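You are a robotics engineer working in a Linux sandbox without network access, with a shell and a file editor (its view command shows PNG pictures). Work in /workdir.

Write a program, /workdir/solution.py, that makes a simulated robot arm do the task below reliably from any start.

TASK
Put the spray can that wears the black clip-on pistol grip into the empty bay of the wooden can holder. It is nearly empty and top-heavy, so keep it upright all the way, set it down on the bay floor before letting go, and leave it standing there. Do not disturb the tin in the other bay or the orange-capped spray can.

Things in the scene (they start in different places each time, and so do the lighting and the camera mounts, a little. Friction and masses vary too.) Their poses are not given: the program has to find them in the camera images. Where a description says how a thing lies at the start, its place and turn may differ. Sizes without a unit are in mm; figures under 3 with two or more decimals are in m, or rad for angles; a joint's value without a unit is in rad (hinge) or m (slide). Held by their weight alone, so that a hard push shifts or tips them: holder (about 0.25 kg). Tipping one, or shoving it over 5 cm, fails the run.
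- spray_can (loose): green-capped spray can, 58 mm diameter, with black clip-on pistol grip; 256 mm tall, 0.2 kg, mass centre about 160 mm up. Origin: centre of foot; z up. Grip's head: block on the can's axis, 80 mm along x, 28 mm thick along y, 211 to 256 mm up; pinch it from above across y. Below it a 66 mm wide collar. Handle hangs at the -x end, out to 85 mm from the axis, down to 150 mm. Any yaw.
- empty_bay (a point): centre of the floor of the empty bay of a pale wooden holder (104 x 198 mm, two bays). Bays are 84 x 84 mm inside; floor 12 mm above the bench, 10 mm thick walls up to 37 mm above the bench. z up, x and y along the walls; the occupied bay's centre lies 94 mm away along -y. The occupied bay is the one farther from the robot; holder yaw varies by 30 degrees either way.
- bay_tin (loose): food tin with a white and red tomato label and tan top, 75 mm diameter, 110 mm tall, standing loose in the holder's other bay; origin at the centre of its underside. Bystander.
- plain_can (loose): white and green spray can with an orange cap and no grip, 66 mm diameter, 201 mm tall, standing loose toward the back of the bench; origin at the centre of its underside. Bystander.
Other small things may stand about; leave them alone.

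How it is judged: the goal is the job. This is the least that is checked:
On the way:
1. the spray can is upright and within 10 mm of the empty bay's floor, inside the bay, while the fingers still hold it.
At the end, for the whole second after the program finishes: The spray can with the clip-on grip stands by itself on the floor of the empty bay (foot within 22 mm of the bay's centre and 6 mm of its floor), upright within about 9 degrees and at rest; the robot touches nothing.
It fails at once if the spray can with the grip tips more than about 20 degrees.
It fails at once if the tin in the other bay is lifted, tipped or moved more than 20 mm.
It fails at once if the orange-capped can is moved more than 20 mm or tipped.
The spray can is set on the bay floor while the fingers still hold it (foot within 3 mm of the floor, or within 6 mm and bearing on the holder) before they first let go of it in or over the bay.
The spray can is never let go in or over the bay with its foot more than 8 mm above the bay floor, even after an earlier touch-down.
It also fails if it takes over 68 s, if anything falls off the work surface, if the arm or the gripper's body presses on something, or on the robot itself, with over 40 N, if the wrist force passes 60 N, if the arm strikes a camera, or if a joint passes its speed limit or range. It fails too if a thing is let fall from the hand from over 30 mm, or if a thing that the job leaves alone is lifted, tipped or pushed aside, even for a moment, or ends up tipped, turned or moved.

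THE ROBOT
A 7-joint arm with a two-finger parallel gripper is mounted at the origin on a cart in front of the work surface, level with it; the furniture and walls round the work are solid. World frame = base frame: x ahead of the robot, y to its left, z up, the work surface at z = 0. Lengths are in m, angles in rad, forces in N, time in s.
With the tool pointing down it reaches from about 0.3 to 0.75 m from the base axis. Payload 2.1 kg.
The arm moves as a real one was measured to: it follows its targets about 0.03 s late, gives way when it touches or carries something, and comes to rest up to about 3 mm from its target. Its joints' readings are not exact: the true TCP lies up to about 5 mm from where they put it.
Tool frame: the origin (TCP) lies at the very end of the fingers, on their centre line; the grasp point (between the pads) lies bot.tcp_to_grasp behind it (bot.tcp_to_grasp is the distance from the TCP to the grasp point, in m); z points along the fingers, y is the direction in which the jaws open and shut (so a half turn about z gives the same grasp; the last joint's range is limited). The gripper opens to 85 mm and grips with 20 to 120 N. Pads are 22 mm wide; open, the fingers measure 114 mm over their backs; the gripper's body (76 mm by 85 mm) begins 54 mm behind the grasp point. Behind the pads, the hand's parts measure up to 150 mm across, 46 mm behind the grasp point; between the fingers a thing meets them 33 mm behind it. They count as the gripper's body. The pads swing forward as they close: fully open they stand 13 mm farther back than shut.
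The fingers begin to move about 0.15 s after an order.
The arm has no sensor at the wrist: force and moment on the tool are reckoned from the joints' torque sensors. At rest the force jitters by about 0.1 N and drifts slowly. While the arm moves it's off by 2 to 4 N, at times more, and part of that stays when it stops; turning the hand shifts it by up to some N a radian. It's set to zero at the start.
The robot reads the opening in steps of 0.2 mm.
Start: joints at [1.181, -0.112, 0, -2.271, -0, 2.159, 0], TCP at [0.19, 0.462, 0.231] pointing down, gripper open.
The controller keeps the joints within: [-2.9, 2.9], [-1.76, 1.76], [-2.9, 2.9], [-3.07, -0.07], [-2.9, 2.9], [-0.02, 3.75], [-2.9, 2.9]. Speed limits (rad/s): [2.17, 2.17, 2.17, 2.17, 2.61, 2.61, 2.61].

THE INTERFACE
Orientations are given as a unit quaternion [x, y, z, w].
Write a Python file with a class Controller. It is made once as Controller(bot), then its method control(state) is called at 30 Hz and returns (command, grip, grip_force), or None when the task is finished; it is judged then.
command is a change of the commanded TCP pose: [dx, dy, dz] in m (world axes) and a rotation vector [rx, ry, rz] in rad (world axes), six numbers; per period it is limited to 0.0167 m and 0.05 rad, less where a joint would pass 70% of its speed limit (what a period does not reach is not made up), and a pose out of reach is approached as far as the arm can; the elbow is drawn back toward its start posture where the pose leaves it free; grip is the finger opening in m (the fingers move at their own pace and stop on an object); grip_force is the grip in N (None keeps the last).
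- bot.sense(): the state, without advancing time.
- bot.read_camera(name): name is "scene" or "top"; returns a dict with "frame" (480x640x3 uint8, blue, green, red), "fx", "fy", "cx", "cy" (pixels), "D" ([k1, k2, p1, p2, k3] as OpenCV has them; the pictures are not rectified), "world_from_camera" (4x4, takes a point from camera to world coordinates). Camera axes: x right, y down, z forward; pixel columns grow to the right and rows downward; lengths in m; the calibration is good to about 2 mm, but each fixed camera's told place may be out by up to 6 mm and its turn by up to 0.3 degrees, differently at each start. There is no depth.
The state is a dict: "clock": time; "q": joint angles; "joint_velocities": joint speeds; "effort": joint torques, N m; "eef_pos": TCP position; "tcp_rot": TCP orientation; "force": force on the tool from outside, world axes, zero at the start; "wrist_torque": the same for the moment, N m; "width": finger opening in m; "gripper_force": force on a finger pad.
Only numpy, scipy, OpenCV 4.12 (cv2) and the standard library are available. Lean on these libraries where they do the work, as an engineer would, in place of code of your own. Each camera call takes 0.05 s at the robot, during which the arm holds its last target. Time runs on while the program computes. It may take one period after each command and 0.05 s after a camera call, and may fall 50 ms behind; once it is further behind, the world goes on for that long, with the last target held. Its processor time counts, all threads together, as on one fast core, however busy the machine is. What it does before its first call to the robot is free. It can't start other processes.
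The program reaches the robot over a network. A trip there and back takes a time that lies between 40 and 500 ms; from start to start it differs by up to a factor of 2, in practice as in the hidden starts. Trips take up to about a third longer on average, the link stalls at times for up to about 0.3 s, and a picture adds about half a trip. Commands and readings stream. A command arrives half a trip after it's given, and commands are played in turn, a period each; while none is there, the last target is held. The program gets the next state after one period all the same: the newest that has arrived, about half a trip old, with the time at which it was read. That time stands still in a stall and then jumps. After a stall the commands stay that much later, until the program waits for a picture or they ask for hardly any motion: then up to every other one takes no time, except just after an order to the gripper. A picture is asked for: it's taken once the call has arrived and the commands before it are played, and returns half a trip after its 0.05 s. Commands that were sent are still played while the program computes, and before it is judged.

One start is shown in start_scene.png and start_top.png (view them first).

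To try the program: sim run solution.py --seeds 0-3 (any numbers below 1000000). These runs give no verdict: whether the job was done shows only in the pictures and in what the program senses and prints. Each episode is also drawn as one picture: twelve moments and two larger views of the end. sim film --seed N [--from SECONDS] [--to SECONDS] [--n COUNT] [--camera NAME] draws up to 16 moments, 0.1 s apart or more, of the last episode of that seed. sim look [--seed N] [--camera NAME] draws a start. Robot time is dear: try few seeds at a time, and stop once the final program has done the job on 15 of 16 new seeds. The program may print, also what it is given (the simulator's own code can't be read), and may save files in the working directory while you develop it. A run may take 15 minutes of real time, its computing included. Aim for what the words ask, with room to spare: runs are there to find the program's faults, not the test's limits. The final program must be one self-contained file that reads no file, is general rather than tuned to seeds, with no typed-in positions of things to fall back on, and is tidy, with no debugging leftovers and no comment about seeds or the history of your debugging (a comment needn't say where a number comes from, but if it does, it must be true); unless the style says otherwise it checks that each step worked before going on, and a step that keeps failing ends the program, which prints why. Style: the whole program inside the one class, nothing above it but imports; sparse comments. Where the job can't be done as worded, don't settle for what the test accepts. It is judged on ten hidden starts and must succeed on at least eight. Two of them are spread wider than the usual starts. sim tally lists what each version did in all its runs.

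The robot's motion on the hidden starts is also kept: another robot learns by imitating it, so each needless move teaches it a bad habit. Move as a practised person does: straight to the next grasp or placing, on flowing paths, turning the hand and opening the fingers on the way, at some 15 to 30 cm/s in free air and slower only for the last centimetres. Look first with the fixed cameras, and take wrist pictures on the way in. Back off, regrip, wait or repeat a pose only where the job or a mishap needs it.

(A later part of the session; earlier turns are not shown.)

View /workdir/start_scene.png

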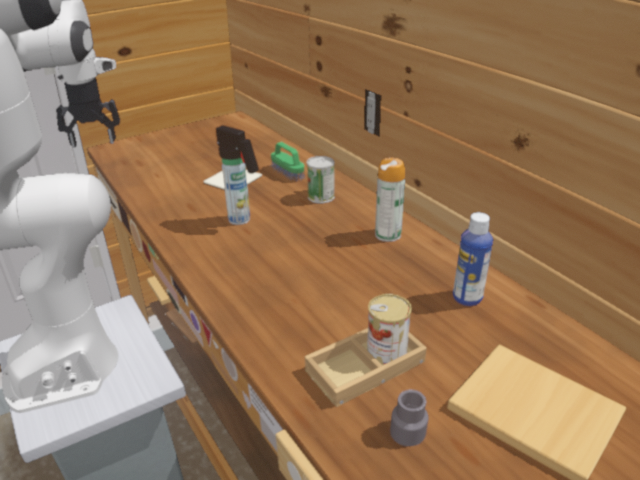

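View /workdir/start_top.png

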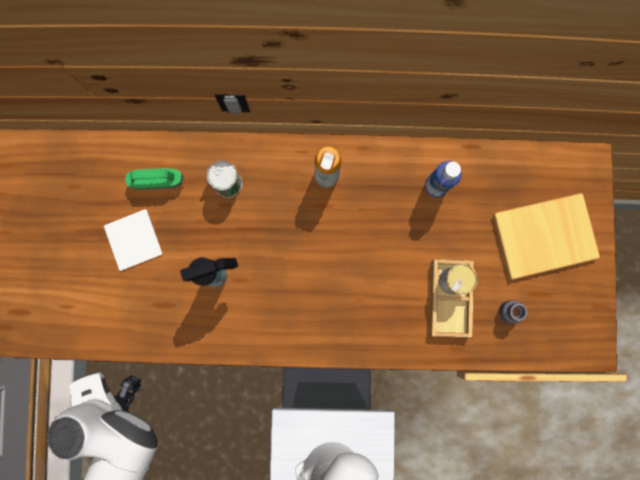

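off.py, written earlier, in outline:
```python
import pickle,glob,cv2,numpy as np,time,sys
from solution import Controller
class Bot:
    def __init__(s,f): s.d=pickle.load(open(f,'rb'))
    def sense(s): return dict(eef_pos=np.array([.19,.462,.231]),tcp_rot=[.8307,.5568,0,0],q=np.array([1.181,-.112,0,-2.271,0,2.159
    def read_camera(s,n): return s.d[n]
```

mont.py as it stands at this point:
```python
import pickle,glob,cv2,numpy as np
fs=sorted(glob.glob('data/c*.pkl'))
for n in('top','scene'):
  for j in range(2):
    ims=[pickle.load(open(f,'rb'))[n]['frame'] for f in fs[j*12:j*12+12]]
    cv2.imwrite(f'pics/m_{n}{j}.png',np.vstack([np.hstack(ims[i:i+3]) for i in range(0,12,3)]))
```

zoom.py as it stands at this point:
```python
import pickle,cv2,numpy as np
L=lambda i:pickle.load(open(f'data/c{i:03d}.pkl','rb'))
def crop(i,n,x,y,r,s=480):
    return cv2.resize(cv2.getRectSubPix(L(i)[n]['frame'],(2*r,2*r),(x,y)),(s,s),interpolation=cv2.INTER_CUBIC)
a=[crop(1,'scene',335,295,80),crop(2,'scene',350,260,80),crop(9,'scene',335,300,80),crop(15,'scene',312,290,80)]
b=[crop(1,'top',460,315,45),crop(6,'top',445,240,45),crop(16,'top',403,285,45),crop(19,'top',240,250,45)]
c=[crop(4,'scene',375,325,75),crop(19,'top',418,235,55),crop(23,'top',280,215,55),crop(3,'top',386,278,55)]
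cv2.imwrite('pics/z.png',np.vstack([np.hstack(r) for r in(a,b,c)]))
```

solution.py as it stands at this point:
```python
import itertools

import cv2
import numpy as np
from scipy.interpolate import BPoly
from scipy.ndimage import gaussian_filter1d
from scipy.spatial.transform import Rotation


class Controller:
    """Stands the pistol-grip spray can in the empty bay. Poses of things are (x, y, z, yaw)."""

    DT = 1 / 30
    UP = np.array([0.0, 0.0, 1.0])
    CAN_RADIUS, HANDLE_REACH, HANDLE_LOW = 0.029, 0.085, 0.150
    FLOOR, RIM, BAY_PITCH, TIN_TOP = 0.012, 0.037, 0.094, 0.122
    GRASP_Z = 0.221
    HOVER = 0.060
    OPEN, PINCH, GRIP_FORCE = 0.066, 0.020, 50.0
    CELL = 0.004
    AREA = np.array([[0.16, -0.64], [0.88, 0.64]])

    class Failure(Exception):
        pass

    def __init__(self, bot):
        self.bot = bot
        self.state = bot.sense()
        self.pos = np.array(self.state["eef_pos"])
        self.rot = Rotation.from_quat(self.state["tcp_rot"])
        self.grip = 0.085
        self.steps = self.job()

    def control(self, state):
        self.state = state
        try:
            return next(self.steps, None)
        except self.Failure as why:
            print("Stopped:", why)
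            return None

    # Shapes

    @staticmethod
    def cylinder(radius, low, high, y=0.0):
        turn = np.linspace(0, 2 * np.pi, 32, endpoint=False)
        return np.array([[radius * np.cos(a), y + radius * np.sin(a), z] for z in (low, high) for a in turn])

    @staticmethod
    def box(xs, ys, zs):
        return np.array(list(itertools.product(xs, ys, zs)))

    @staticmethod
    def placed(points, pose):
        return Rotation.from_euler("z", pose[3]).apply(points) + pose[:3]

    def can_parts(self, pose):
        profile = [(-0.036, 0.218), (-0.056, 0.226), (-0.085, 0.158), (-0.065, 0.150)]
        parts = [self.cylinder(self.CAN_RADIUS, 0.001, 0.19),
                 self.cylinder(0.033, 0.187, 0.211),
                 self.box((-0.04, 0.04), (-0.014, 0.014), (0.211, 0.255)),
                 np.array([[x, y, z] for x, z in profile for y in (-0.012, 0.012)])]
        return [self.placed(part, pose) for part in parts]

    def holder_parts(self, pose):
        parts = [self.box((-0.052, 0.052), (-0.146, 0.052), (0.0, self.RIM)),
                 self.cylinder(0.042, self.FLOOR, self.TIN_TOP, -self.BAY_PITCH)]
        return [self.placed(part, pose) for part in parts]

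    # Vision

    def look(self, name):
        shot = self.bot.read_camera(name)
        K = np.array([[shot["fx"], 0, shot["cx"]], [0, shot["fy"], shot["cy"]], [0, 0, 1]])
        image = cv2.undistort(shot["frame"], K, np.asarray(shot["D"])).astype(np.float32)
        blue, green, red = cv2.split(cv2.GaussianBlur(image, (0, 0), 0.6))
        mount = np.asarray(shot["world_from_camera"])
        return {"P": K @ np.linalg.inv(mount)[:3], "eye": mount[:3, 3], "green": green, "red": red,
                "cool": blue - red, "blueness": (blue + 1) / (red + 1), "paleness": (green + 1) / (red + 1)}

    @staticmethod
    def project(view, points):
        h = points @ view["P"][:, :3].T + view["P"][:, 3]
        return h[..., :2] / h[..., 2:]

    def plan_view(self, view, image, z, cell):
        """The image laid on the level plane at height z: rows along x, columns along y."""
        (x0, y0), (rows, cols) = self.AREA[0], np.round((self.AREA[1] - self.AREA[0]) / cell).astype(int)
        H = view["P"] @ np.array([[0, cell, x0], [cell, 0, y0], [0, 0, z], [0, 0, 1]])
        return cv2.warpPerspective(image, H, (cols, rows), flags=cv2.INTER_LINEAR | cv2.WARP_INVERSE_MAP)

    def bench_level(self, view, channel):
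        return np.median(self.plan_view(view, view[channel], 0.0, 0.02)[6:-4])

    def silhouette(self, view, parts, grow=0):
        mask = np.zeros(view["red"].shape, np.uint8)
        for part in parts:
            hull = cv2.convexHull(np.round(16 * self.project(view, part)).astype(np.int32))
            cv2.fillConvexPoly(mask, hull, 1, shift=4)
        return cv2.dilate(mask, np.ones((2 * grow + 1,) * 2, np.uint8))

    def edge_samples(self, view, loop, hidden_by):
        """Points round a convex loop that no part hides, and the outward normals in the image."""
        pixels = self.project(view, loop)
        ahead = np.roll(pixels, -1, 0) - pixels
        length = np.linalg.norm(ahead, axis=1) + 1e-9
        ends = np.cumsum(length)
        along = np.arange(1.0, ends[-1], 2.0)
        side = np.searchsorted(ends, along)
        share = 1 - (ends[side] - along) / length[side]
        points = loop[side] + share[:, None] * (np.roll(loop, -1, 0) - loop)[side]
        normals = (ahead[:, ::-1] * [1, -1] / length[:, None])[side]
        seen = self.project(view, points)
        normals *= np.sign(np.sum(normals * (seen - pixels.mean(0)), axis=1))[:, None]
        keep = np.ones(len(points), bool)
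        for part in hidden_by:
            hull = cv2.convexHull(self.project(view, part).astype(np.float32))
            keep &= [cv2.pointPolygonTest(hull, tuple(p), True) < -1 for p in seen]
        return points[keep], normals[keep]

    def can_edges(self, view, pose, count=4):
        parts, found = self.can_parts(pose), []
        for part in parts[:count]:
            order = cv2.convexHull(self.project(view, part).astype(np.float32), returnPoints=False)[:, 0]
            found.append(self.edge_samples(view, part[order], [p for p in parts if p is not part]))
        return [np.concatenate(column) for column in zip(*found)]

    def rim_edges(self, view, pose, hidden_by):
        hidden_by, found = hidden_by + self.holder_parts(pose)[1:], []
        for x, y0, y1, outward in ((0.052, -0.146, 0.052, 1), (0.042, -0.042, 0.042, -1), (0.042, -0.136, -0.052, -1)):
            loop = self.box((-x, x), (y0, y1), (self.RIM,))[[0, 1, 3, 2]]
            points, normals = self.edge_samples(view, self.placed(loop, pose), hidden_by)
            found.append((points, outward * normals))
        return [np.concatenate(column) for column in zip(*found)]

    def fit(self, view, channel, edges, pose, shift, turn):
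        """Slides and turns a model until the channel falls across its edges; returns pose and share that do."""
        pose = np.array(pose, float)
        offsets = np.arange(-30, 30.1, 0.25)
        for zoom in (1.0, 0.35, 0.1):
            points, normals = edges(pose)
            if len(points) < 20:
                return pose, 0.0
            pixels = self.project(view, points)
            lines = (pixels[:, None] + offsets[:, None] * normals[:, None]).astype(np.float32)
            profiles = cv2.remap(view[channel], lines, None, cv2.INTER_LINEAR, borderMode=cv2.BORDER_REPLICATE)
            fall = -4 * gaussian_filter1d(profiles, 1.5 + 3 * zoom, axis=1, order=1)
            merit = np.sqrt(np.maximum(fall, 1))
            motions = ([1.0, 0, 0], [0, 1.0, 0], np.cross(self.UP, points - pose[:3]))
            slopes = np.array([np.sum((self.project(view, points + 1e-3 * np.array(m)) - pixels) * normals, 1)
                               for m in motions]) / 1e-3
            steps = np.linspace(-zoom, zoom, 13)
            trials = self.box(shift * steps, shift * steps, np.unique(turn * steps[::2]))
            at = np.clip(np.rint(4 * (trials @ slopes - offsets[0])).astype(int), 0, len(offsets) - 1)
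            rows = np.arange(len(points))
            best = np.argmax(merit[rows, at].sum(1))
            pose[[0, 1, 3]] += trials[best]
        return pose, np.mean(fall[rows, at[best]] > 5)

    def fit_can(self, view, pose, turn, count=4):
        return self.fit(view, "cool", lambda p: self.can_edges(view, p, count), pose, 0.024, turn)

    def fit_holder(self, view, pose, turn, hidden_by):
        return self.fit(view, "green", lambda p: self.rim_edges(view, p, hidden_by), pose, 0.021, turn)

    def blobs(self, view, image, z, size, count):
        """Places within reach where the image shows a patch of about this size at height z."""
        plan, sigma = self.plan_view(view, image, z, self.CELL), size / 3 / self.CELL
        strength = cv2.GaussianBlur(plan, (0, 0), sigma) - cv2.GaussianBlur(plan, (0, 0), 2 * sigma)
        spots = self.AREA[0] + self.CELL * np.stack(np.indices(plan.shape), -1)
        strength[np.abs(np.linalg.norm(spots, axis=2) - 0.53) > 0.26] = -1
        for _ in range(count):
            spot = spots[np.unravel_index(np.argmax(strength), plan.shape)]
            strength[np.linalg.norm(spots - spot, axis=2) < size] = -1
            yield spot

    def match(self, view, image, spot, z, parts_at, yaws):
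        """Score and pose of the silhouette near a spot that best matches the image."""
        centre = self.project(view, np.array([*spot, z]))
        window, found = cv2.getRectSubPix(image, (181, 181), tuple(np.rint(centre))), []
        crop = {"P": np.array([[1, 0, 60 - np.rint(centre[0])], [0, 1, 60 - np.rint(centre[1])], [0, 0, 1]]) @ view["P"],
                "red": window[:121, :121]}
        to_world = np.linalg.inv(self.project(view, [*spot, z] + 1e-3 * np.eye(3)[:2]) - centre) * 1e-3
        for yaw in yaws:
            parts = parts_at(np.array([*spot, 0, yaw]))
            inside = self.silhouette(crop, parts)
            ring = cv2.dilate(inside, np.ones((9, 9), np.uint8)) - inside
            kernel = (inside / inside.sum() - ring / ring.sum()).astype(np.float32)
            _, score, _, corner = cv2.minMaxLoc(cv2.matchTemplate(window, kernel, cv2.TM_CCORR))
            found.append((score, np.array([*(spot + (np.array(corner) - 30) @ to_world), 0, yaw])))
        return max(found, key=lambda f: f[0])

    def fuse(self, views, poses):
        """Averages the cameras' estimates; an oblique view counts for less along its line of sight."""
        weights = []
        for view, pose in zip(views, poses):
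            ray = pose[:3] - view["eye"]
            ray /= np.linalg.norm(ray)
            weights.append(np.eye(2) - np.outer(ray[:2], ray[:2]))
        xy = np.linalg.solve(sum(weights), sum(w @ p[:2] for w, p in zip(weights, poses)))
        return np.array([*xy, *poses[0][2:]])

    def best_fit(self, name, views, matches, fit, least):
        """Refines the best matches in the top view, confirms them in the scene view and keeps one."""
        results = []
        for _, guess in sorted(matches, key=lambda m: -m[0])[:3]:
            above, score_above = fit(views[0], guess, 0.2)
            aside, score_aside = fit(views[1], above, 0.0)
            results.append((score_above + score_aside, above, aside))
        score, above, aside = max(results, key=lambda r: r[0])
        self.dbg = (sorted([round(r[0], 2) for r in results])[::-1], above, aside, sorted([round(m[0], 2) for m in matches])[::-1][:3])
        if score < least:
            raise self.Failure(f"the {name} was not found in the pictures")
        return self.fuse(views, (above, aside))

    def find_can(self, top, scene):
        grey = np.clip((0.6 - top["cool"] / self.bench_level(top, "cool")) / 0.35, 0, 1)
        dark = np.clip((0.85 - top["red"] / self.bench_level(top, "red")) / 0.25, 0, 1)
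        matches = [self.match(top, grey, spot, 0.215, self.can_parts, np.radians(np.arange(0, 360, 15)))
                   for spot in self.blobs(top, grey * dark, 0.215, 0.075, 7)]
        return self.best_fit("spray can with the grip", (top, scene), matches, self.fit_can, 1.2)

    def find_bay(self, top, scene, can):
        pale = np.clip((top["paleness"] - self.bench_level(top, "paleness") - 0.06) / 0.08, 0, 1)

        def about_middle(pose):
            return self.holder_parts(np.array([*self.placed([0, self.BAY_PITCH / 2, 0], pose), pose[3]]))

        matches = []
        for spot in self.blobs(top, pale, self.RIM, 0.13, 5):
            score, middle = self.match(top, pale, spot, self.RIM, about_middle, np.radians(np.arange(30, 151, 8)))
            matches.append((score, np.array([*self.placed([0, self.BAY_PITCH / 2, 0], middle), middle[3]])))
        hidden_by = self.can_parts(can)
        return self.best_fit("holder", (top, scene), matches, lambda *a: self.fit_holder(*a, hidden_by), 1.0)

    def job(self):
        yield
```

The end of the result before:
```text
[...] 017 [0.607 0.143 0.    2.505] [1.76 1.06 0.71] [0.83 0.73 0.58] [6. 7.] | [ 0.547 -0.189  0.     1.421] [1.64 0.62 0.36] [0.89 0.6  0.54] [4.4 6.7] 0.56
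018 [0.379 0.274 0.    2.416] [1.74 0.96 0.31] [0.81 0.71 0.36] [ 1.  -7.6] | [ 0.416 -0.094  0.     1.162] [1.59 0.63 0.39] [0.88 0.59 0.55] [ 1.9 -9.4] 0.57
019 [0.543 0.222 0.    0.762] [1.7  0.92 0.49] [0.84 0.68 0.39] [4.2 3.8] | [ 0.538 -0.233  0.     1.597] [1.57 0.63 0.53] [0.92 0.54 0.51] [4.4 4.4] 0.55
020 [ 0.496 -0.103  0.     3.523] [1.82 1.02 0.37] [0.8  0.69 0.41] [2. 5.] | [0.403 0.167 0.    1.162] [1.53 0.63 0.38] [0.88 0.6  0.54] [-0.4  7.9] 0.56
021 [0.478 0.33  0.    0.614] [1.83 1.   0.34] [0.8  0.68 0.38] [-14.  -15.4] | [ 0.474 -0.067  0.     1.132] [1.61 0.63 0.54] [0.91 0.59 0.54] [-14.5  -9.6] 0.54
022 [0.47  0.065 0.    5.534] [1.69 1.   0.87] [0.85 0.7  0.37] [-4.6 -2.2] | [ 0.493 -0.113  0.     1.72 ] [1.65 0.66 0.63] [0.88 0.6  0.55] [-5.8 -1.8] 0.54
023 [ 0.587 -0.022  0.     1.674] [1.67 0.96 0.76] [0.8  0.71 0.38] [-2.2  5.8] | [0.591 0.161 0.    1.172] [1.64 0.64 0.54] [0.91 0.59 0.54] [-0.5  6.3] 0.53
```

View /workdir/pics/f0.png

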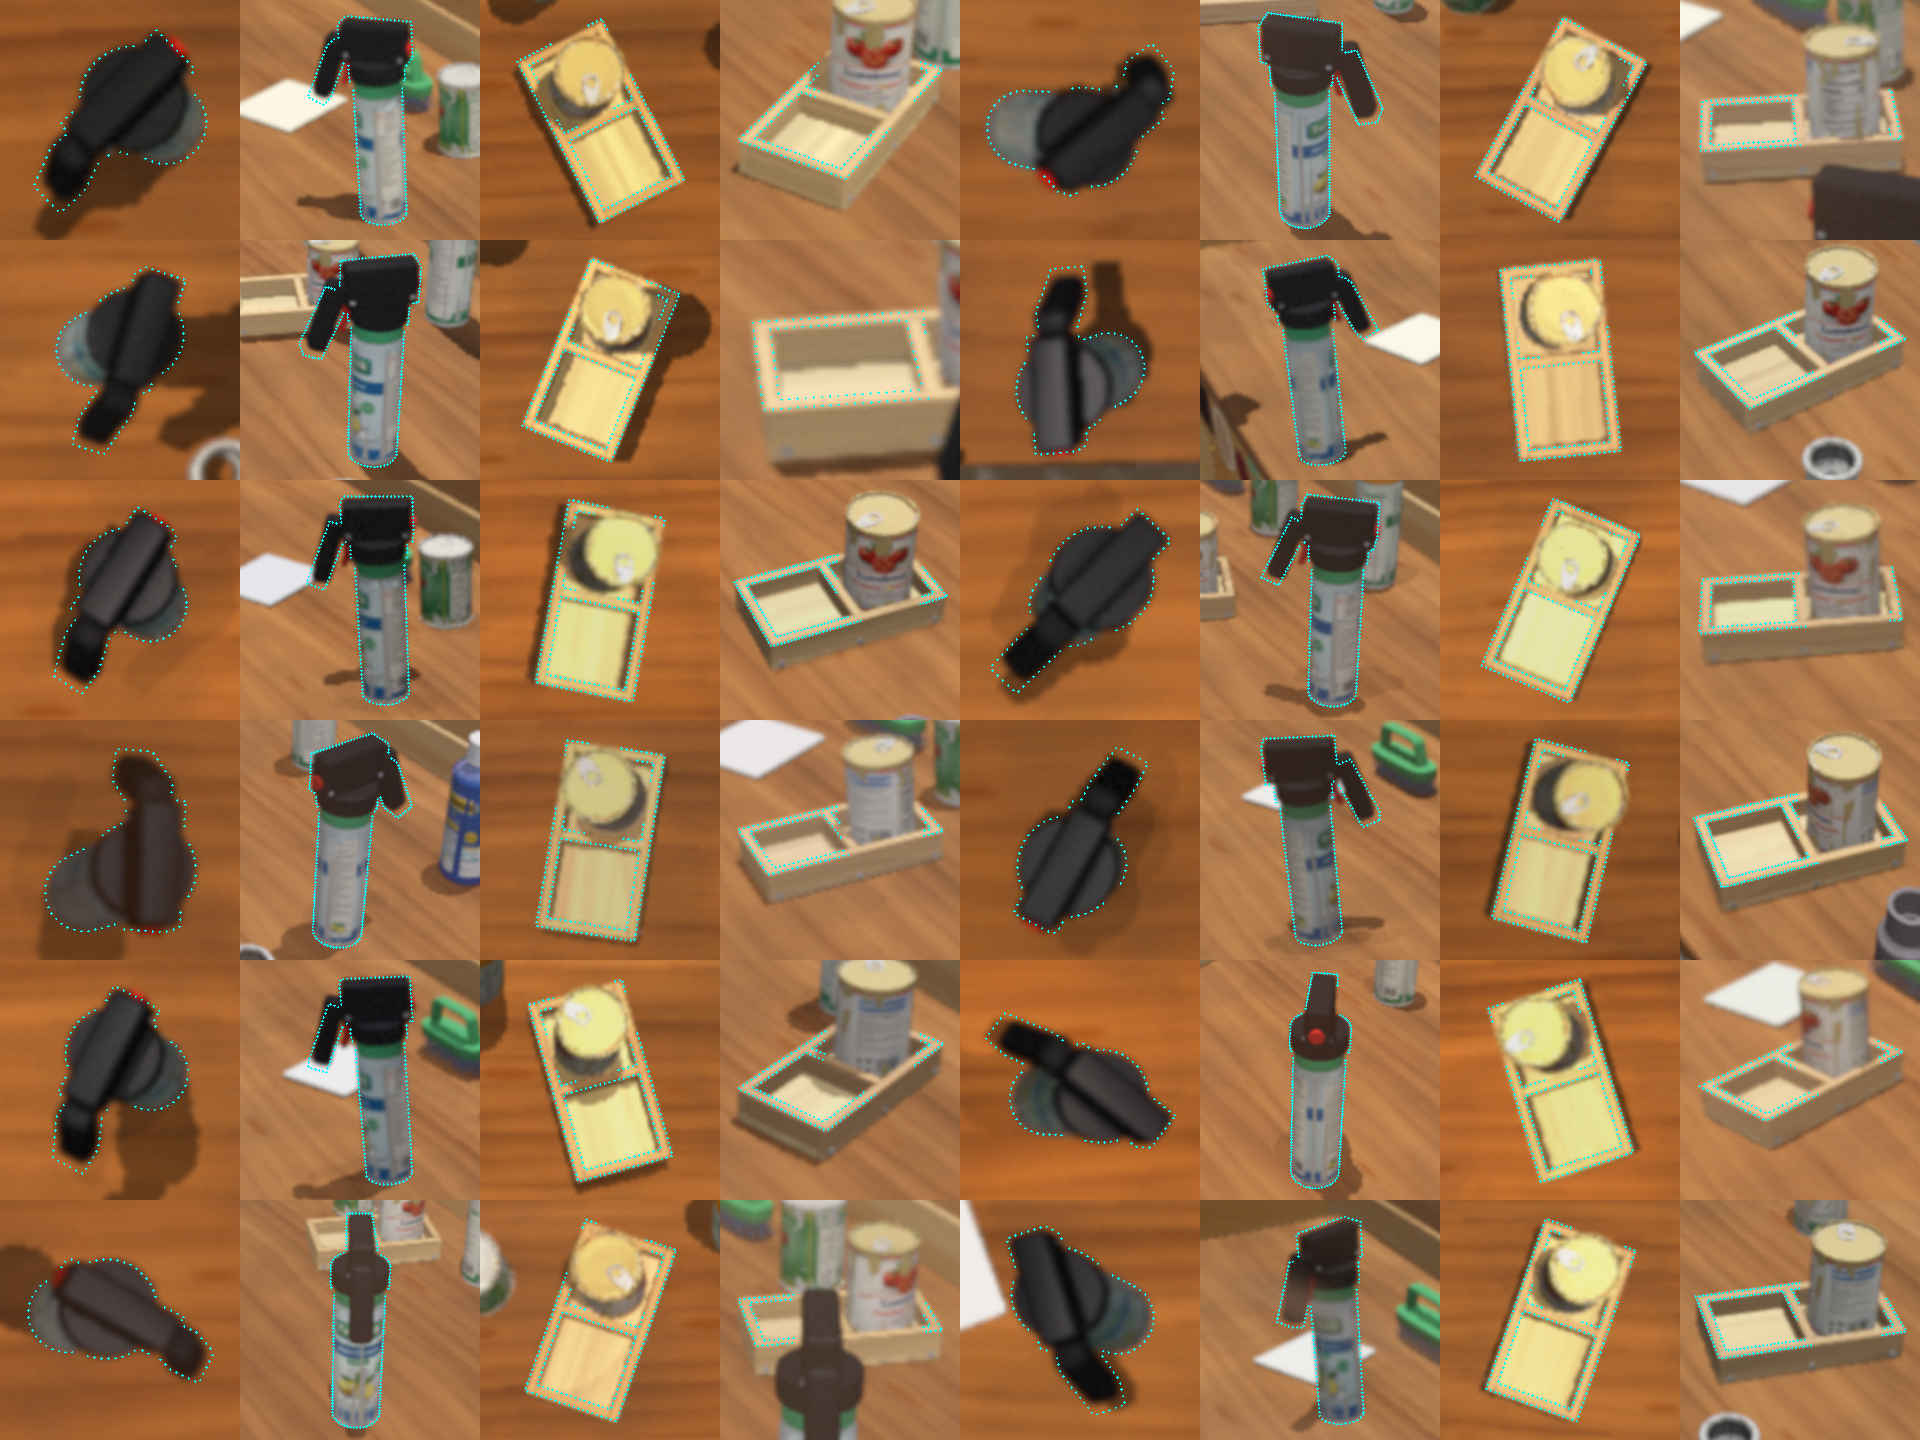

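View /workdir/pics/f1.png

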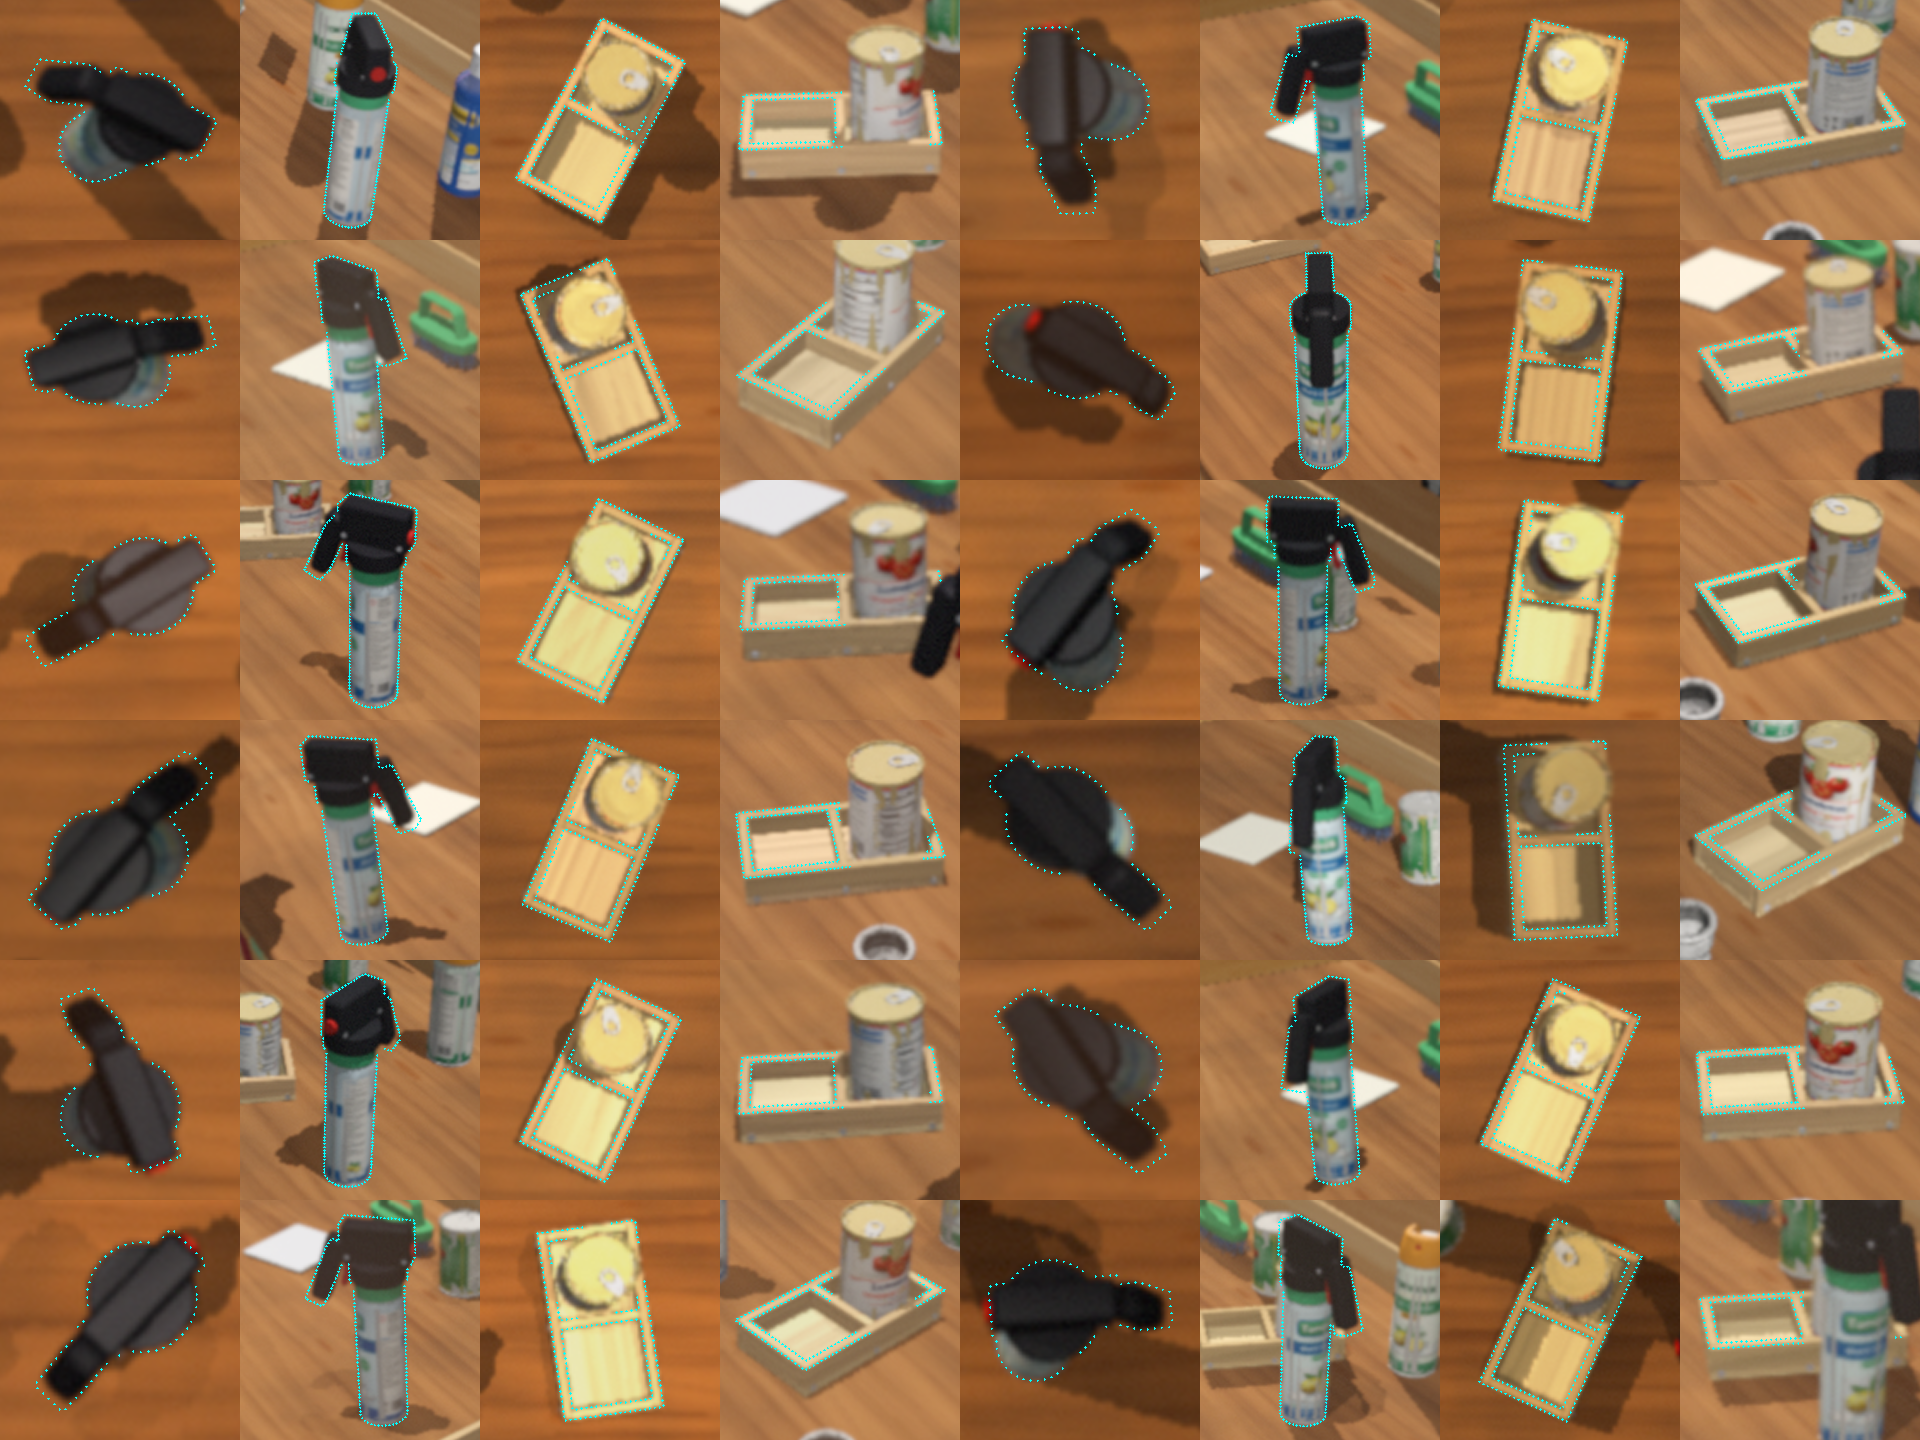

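```bash
cd /workdir; cat > ed.py <<'E'
s=open('solution.py').read()
s=s.replace("(-0.085, 0.158), (-0.065, 0.150)","(-0.082, 0.160), (-0.063, 0.152)")
s=s.replace("pose, 0.024, turn)","pose, 0.03, turn)").replace("pose, 0.021, turn)","pose, 0.03, turn)").replace("np.linspace(-zoom, zoom, 13)","np.linspace(-zoom, zoom, 17)").replace("(1.0, 0.35, 0.1)","(1.0, 0.3, 0.08)")
s=s.replace("CAN_RADIUS, HANDLE_REACH, HANDLE_LOW = 0.029, 0.085, 0.150","CAN_RADIUS, HEAD_WIDTH, HANDLE_LOW = 0.029, 0.028, 0.150")
s=s.replace('''score_aside, above, aside))
        score, above, aside = max''','''score_aside, above, aside if score_aside > 0.45 else above))
        score, above, aside = max''').replace("hidden_by), 1.0)","hidden_by), 0.75)").replace("self.fit_can, 1.2)","self.fit_can, 1.3)")
s=s.replace("from scipy.interpolate import BPoly\n","from scipy.interpolate import BPoly, CubicHermiteSpline\n")
a=s.index('    def job(')
s=s[:a]+'''    def height_map(self, views, can, bay):
        """Least safe height of the can's foot at each place: what neither camera sees as bench is solid."""
        masks = []
        for view in views:
            odd = np.abs(view["blueness"] - self.bench_level(view, "blueness")) > 0.14
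            odd |= view["paleness"] > self.bench_level(view, "paleness") + 0.1
            masks.append(cv2.morphologyEx(odd.astype(np.uint8), cv2.MORPH_OPEN, np.ones((3, 3), np.uint8)))
        masks[0][self.silhouette(views[0], self.can_parts(can) + self.holder_parts(bay), 6) > 0] = 0
        masks = [cv2.dilate(mask, np.ones((5, 5), np.uint8)) for mask in masks]
        heights = np.max([z * np.all([self.plan_view(v, m, z, self.CELL) for v, m in zip(views, masks)], 0)
                          for z in np.arange(0.01, 0.24, 0.02)], 0).astype(np.float32)
        for part in self.holder_parts(bay):
            layer = np.zeros_like(heights)
            corners = np.rint((part[:, :2] - self.AREA[0]) / self.CELL).astype(np.int32)
            cv2.fillConvexPoly(layer, cv2.convexHull(corners[:, ::-1].copy()), part[:, 2].max())
            heights = np.maximum(heights, layer)
        across = 2 * round((self.CAN_RADIUS + 0.016) / self.CELL) + 1
        return cv2.dilate(heights, cv2.getStructuringElement(cv2.MORPH_ELLIPSE, (across, across))) + 0.022

    def can_from_bay(self, can, bay):
        """Where the can's foot is from the bay's centre, both measured in one new picture."""
        view = self.look("scene")
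        can, can_score = self.fit_can(view, can, 0.0, 2)
        bay, bay_score = self.fit_holder(view, bay, 0.0, self.can_parts(can))
        self.dbg = (view, can, bay, can_score, bay_score)
        if can_score < 0.45 or bay_score < 0.4:
            raise self.Failure("the spray can is not seen upright at the bay")
        return np.array([*(can - bay)[:2], 0.0])

    # Planning

    @staticmethod
    def curve(*points, count=80):
        return BPoly(np.array(points)[:, None], [0, 1])(np.linspace(0, 1, count))

    def hand_yaw(self):
        ahead = self.rot.apply([1, 0, 0])
        return np.arctan2(ahead[1], ahead[0])

    def grasp_turn(self, can, bay, later_turn):
        """The hand's shorter turn onto the head that keeps the last joint in range at both ends."""
        def bearing(p):
            return np.arctan2(p[1], p[0])

        def cost(turn):
            swing = np.array([bearing(can), bearing(bay) - later_turn]) - bearing(self.pos) - turn
            return abs(turn) + abs(swing[0]) + 100 * max(np.abs(self.state["q"][6] + swing).max() - 2.5, 0)

        return min((can[3] - self.hand_yaw()) % np.pi + np.pi * np.arange(-2, 2), key=cost)

    def reach_path(self, goal):
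        """An arc that clears the grip and the robot's own base, then drops straight onto the head."""
        entry, crest = goal + 0.045 * self.UP, goal + 0.13 * self.UP
        bend = np.array([*(0.7 * self.pos + 0.3 * goal)[:2], crest[2]])
        for outward in np.arange(0, 0.3, 0.02):
            arc = self.curve(self.pos, bend + [outward, 0, 0], crest, crest, entry)
            if np.linalg.norm(arc[:, :2], axis=1).min() > min(0.35, np.linalg.norm(goal[:2]) - 0.01):
                break
        return np.vstack([arc, np.linspace(entry, goal, 20)[1:]])

    def carry_path(self, heights, can, bay):
        """The shortest arc of the foot, and least turn, on which can and handle clear everything."""
        start, end = can[:3], bay[:3] + self.HOVER * self.UP
        side = np.cross(self.UP, end - start)
        side /= np.linalg.norm(side)
        basis = self.curve(*np.eye(6), count=60)
        rises, bows = (0.07, 0.1, 0.14, 0.19, 0.25, 0.32), (0, -0.06, 0.06, -0.12, 0.12, -0.2, 0.2)
        paths = []
        for first, last, bow in itertools.product(rises, rises, bows):
            a, b = start + (first + 0.02) * self.UP, end + (last - 0.03) * self.UP
            paths.append(basis @ [start, a, 0.8 * a + 0.2 * b + bow * side, 0.2 * a + 0.8 * b + bow * side, b, end])
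        paths = np.array(paths)
        steps = np.linalg.norm(np.gradient(paths, axis=1), axis=2)

        def overlap(points):
            cells = np.clip(np.rint((points[..., :2] - self.AREA[0]) / self.CELL), 0, np.array(heights.shape) - 1)
            return np.maximum(heights[tuple(np.moveaxis(cells.astype(int), -1, 0))] - points[..., 2], 0)

        cramped = np.maximum(0.32 - np.linalg.norm(paths[..., :2], axis=2), 0)
        common, progress, options = overlap(paths) + cramped, np.cumsum(steps, 1) / steps.sum(1)[:, None], []
        for turn in np.radians([0, -30, 30, -60, 60, -90, 90]):
            yaw = can[3] + turn * self.ease(progress)
            handle = paths + np.stack([-0.065 * np.cos(yaw), -0.065 * np.sin(yaw), 0 * yaw + self.HANDLE_LOW], -1)
            costs = np.sum(steps * (1 + 300 * (common + overlap(handle))), 1) + 0.15 * abs(turn)
            options.append((costs.min(), paths[np.argmin(costs)], turn))
        return min(options, key=lambda option: option[0])[1:]

    # Motion

    @staticmethod
    def ease(progress):
        share = np.clip((progress - 0.08) / 0.7, 0, 1)
        return share * share * (3 - 2 * share)

    def command(self, pos, rot):
        step = np.concatenate([pos - self.pos, (rot * self.rot.inv()).as_rotvec()])
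        self.pos, self.rot = np.array(pos), rot
        return step, self.grip, self.GRIP_FORCE

    def wait_for(self, condition, timeout):
        for _ in range(round(timeout / self.DT)):
            if condition():
                return True
            yield self.command(self.pos, self.rot)
        return condition()

    def timed(self, path, turn, speed, end_speed):
        """Positions and turns along a path, one for each period, within limits on speed and acceleration."""
        steps = np.linalg.norm(np.diff(path, axis=0), axis=1)
        s = np.concatenate([[0], np.cumsum(steps)])
        tangent = np.gradient(path, s, axis=0)
        bend = np.linalg.norm(np.gradient(tangent, s, axis=0), axis=1)
        spin = np.gradient(turn * self.ease(s / s[-1]), s)
        swing = np.gradient(np.arctan2(path[:, 1], path[:, 0]), s)
        v = np.min([np.full(len(s), speed), np.sqrt(0.9 / (bend + 1e-6)), 0.04 + 3.5 * (s[-1] - s),
                    1.25 / (np.abs(spin) + 1e-6), 1.5 / (np.abs(spin - swing) + 1e-6)], 0)
        v[0], v[-1] = 0.0, end_speed
        v = np.sqrt(np.min(v ** 2 + 2 * 0.7 * np.abs(s[:, None] - s), axis=1))
        t = np.concatenate([[0], np.cumsum(2 * steps / (v[1:] + v[:-1]))])
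        at = CubicHermiteSpline(t, s, v)(np.linspace(0, t[-1], int(t[-1] / self.DT) + 2)[1:])
        return np.column_stack([np.interp(at, s, axis) for axis in path.T]), turn * self.ease(at / s[-1])

    def follow(self, path, turn=0.0, speed=0.28, end_speed=0.0, limit=20.0):
        """Returns False, having stopped, if the hand meets a force over the limit."""
        rot, rest = self.rot, np.array(self.state["force"])
        for pos, angle in zip(*self.timed(path, turn, speed, end_speed)):
            if np.linalg.norm(self.state["force"] - rest) > limit:
                return False
            yield self.command(pos, Rotation.from_euler("z", angle) * rot)
        return True

    def arrived(self):
        return (np.linalg.norm(self.state["eef_pos"] - self.pos) < 0.006
                and (Rotation.from_quat(self.state["tcp_rot"]) * self.rot.inv()).magnitude() < 0.04)

    def travel(self, path, what, turn=0.0):
        if not (yield from self.follow(path, turn)):
            raise self.Failure(f"the hand ran into something on the way {what}")
        if not (yield from self.wait_for(self.arrived, 1.5)):
            raise self.Failure(f"the arm did not get {what}")

    def line(self, offset):
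        return np.linspace(self.pos, self.pos + offset, 40)

    # The job

    def holding(self):
        return abs(self.state["width"] - self.HEAD_WIDTH) < 0.005 and self.state["gripper_force"] > 8

    def pinch(self):
        while self.grip > self.PINCH:
            self.grip -= 0.0025
            yield self.command(self.pos, self.rot)
        return (yield from self.wait_for(self.holding, 1.5))

    def let_go(self):
        self.grip = self.OPEN
        if not (yield from self.wait_for(lambda: self.state["width"] > self.HEAD_WIDTH + 0.02, 2.5)):
            raise self.Failure("the fingers did not open")
        yield from self.travel(self.line(0.075 * self.UP), "clear of the can")

    def set_down(self, shift, drop):
        """Lowers the can by about drop until it bears; returns whether that was on the bay's floor."""
        floor_z, creep = self.pos[2] - drop, 0.015
        aim = self.pos + shift
        path = self.curve(self.pos, aim - 0.005 * self.UP, aim - 0.008 * self.UP, aim - 0.012 * self.UP,
                          aim - (drop - 0.005) * self.UP)
        if not (yield from self.follow(path, speed=0.08, end_speed=creep, limit=9.0)):
            return False
        free = self.state["force"][2]
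        while self.pos[2] > floor_z - 0.012:
            if self.state["force"][2] - free > 4.0:
                return self.state["eef_pos"][2] < floor_z + 0.008
            free = min(free, self.state["force"][2])
            yield self.command(self.pos - creep * self.DT * self.UP, self.rot)
        return False

    def job(self):
        views = self.look("top"), self.look("scene")
        can = self.find_can(*views)
        bay = self.find_bay(*views, can)
        foot_path, turn = self.carry_path(self.height_map(views, can, bay), can, bay)

        self.grip = self.OPEN
        yield from self.travel(self.reach_path(can[:3] + self.GRASP_Z * self.UP), "to the can",
                               self.grasp_turn(can, bay, turn))
        if not (yield from self.pinch()):
            raise self.Failure("the fingers did not close on the grip's head")
        hang = self.state["eef_pos"][2]

        yield from self.travel(foot_path - foot_path[0] + self.pos, "to the bay", turn)
        hover = self.pos
        for _ in range(3):
            if not self.holding():
                raise self.Failure("the can is no longer in the fingers")
            held = np.array([*bay[:2], hover[2] - self.GRASP_Z, can[3] + turn])
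            offset = self.can_from_bay(held, bay)
            yield self.command(self.pos, self.rot)
            if (yield from self.set_down(-offset, self.state["eef_pos"][2] - hang - self.FLOOR)):
                break
            yield from self.travel(self.line((hover[2] - self.pos[2]) * self.UP), "back above the bay")
        else:
            raise self.Failure("the can did not reach the bay's floor; it is still held")

        yield from self.let_go()
        if np.linalg.norm(self.can_from_bay(np.array([*bay[:2], self.FLOOR, can[3] + turn]), bay)) > 0.02:
            raise self.Failure("the can does not stand in the bay")
        print("The can stands in the bay.")
'''
open('solution.py','w').write(s)
E
python3 ed.py; cat > plan.py <<'E'
from off import *
T=[]
for f in sorted(glob.glob('data/c*.pkl')):
    b=Bot(f);c=Controller(b);v=c.look('top'),c.look('scene')
    can=c.find_can(*v);bay=c.find_bay(*v,can);t=time.process_time();H=c.height_map(v,can,bay);p,turn=c.carry_path(H,can,bay);t=time.process_time()-t
    g=c.grasp_turn(can,bay,turn);r=c.reach_path(can[:3]+[0,0,c.GRASP_Z])
    near=np.linalg.norm(r[:,:2]-can[:2],axis=1);m=(near<.12)&(near>.005)
    print(f[6:9],can,bay,'peak %.3f turn %.2f g %.2f'%(p[:,2].max(),turn,g),'T %.1f %.1f'%(len(c.timed(r,g,.28,0)[0])/30,len(c.timed(p,turn,.28,0)[0])/30),'minz %.3f'%r[m,2].min(),round(t,2))
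    im=cv2.applyColorMap((H*950).astype(np.uint8),cv2.COLORMAP_VIRIDIS)
    for P,col in((p,(0,0,255)),(r,(255,255,255))): cv2.polylines(im,[((P[:,:2]-c.AREA[0])/c.CELL)[:,::-1].astype(np.int32)],False,col)
    T.append(cv2.resize(im[::-1,::-1],None,fx=1.4,fy=1.4))
cv2.imwrite('pics/z.png',np.vstack([np.hstack(T[i:i+4]) for i in range(0,24,4)]))
E
OPENBLAS_NUM_THREADS=1 python3 plan.py
```

View /workdir/pics/z.png

```text
000 [0.556 0.203 0.    5.475] [ 0.599 -0.098  0.     2.02 ] peak 0.093 turn 0.00 g 1.15 T 2.7 1.9 minz 0.310 0.02
001 [ 0.396 -0.255  0.     2.249] [0.546 0.21  0.    1.078] peak 0.093 turn 0.00 g -2.07 T 3.8 2.5 minz 0.307 0.02
002 [ 0.504 -0.187  0.     5.936] [0.547 0.144 0.    1.153] peak 0.093 turn 0.00 g -1.53 T 3.6 2.0 minz 0.307 0.02
003 [0.335 0.294 0.    3.231] [ 0.42  -0.124  0.     1.656] peak 0.093 turn 0.00 g -1.09 T 2.1 2.3 minz 0.318 0.02
004 [0.566 0.169 0.    5.703] [ 0.464 -0.233  0.     1.353] peak 0.093 turn 0.00 g -1.76 T 3.0 2.3 minz 0.310 0.02
005 [ 0.567 -0.1    0.     5.483] [0.437 0.208 0.    1.143] peak 0.093 turn 0.00 g -1.98 T 3.6 2.1 minz 0.307 0.02
006 [ 0.548 -0.258  0.     3.092] [0.5   0.25  0.    1.443] peak 0.093 turn 0.00 g -1.23 T 3.9 2.6 minz 0.304 0.02
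007 [0.429 0.163 0.    2.637] [ 0.374 -0.275  0.     1.3  ] peak 0.093 turn 0.00 g -1.69 T 2.8 2.4 minz 0.312 0.02
008 [0.509 0.25  0.    5.81 ] [ 0.635 -0.063  0.     1.849] peak 0.093 turn 0.00 g -1.65 T 2.7 2.0 minz 0.312 0.02
009 [ 0.423 -0.25   0.     4.016] [0.461 0.285 0.    1.851] peak 0.093 turn 0.00 g -0.31 T 3.7 2.7 minz 0.307 0.02
010 [ 0.451 -0.16   0.     1.044] [0.648 0.182 0.    1.211] peak 0.093 turn 0.00 g -0.14 T 3.4 2.2 minz 0.307 0.02
011 [0.547 0.375 0.    0.347] [ 0.523 -0.144  0.     1.249] peak 0.167 turn 0.00 g -0.83 T 2.4 3.0 minz 0.312 0.02
012 [ 0.582 -0.232  0.     4.215] [0.458 0.167 0.    1.097] peak 0.093 turn 0.00 g -0.11 T 3.9 2.4 minz 0.304 0.02
013 [0.509 0.314 0.    0.021] [ 0.478 -0.097  0.     1.333] peak 0.093 turn 0.00 g -1.16 T 2.4 2.3 minz 0.314 0.02
014 [0.501 0.288 0.    1.848] [ 0.488 -0.153  0.     1.935] peak 0.093 turn 0.00 g 0.67 T 2.4 2.4 minz 0.314 0.02
015 [ 0.389 -0.22   0.     1.034] [0.508 0.272 0.    1.434] peak 0.093 turn 0.00 g -0.15 T 3.6 2.6 minz 0.307 0.02
016 [ 0.462 -0.145  0.     5.27 ] [0.48  0.264 0.    1.113] peak 0.093 turn 0.00 g -2.19 T 3.6 2.3 minz 0.307 0.02
017 [0.607 0.143 0.    2.503] [ 0.547 -0.189  0.     1.418] peak 0.093 turn 0.00 g -1.82 T 3.1 2.0 minz 0.310 0.02
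018 [0.379 0.274 0.    2.413] [ 0.416 -0.094  0.     1.16 ] peak 0.093 turn 0.00 g -1.91 T 2.7 2.1 minz 0.316 0.02
019 [0.543 0.223 0.    0.757] [ 0.539 -0.233  0.     1.602] peak 0.093 turn 0.00 g -0.42 T 2.6 2.4 minz 0.312 0.02
020 [ 0.496 -0.103  0.     3.515] [0.404 0.167 0.    1.165] peak 0.093 turn 0.00 g -0.81 T 3.3 1.9 minz 0.307 0.02
021 [0.479 0.33  0.    0.613] [ 0.474 -0.067  0.     1.136] peak 0.093 turn 0.00 g -0.57 T 2.2 2.2 minz 0.314 0.02
022 [0.471 0.065 0.    5.54 ] [ 0.493 -0.113  0.     1.726] peak 0.093 turn 0.00 g -1.92 T 3.1 1.5 minz 0.310 0.02
023 [ 0.587 -0.022  0.     1.671] [0.591 0.161 0.    1.176] peak 0.093 turn 0.00 g 0.49 T 3.3 1.6 minz 0.307 0.02
```

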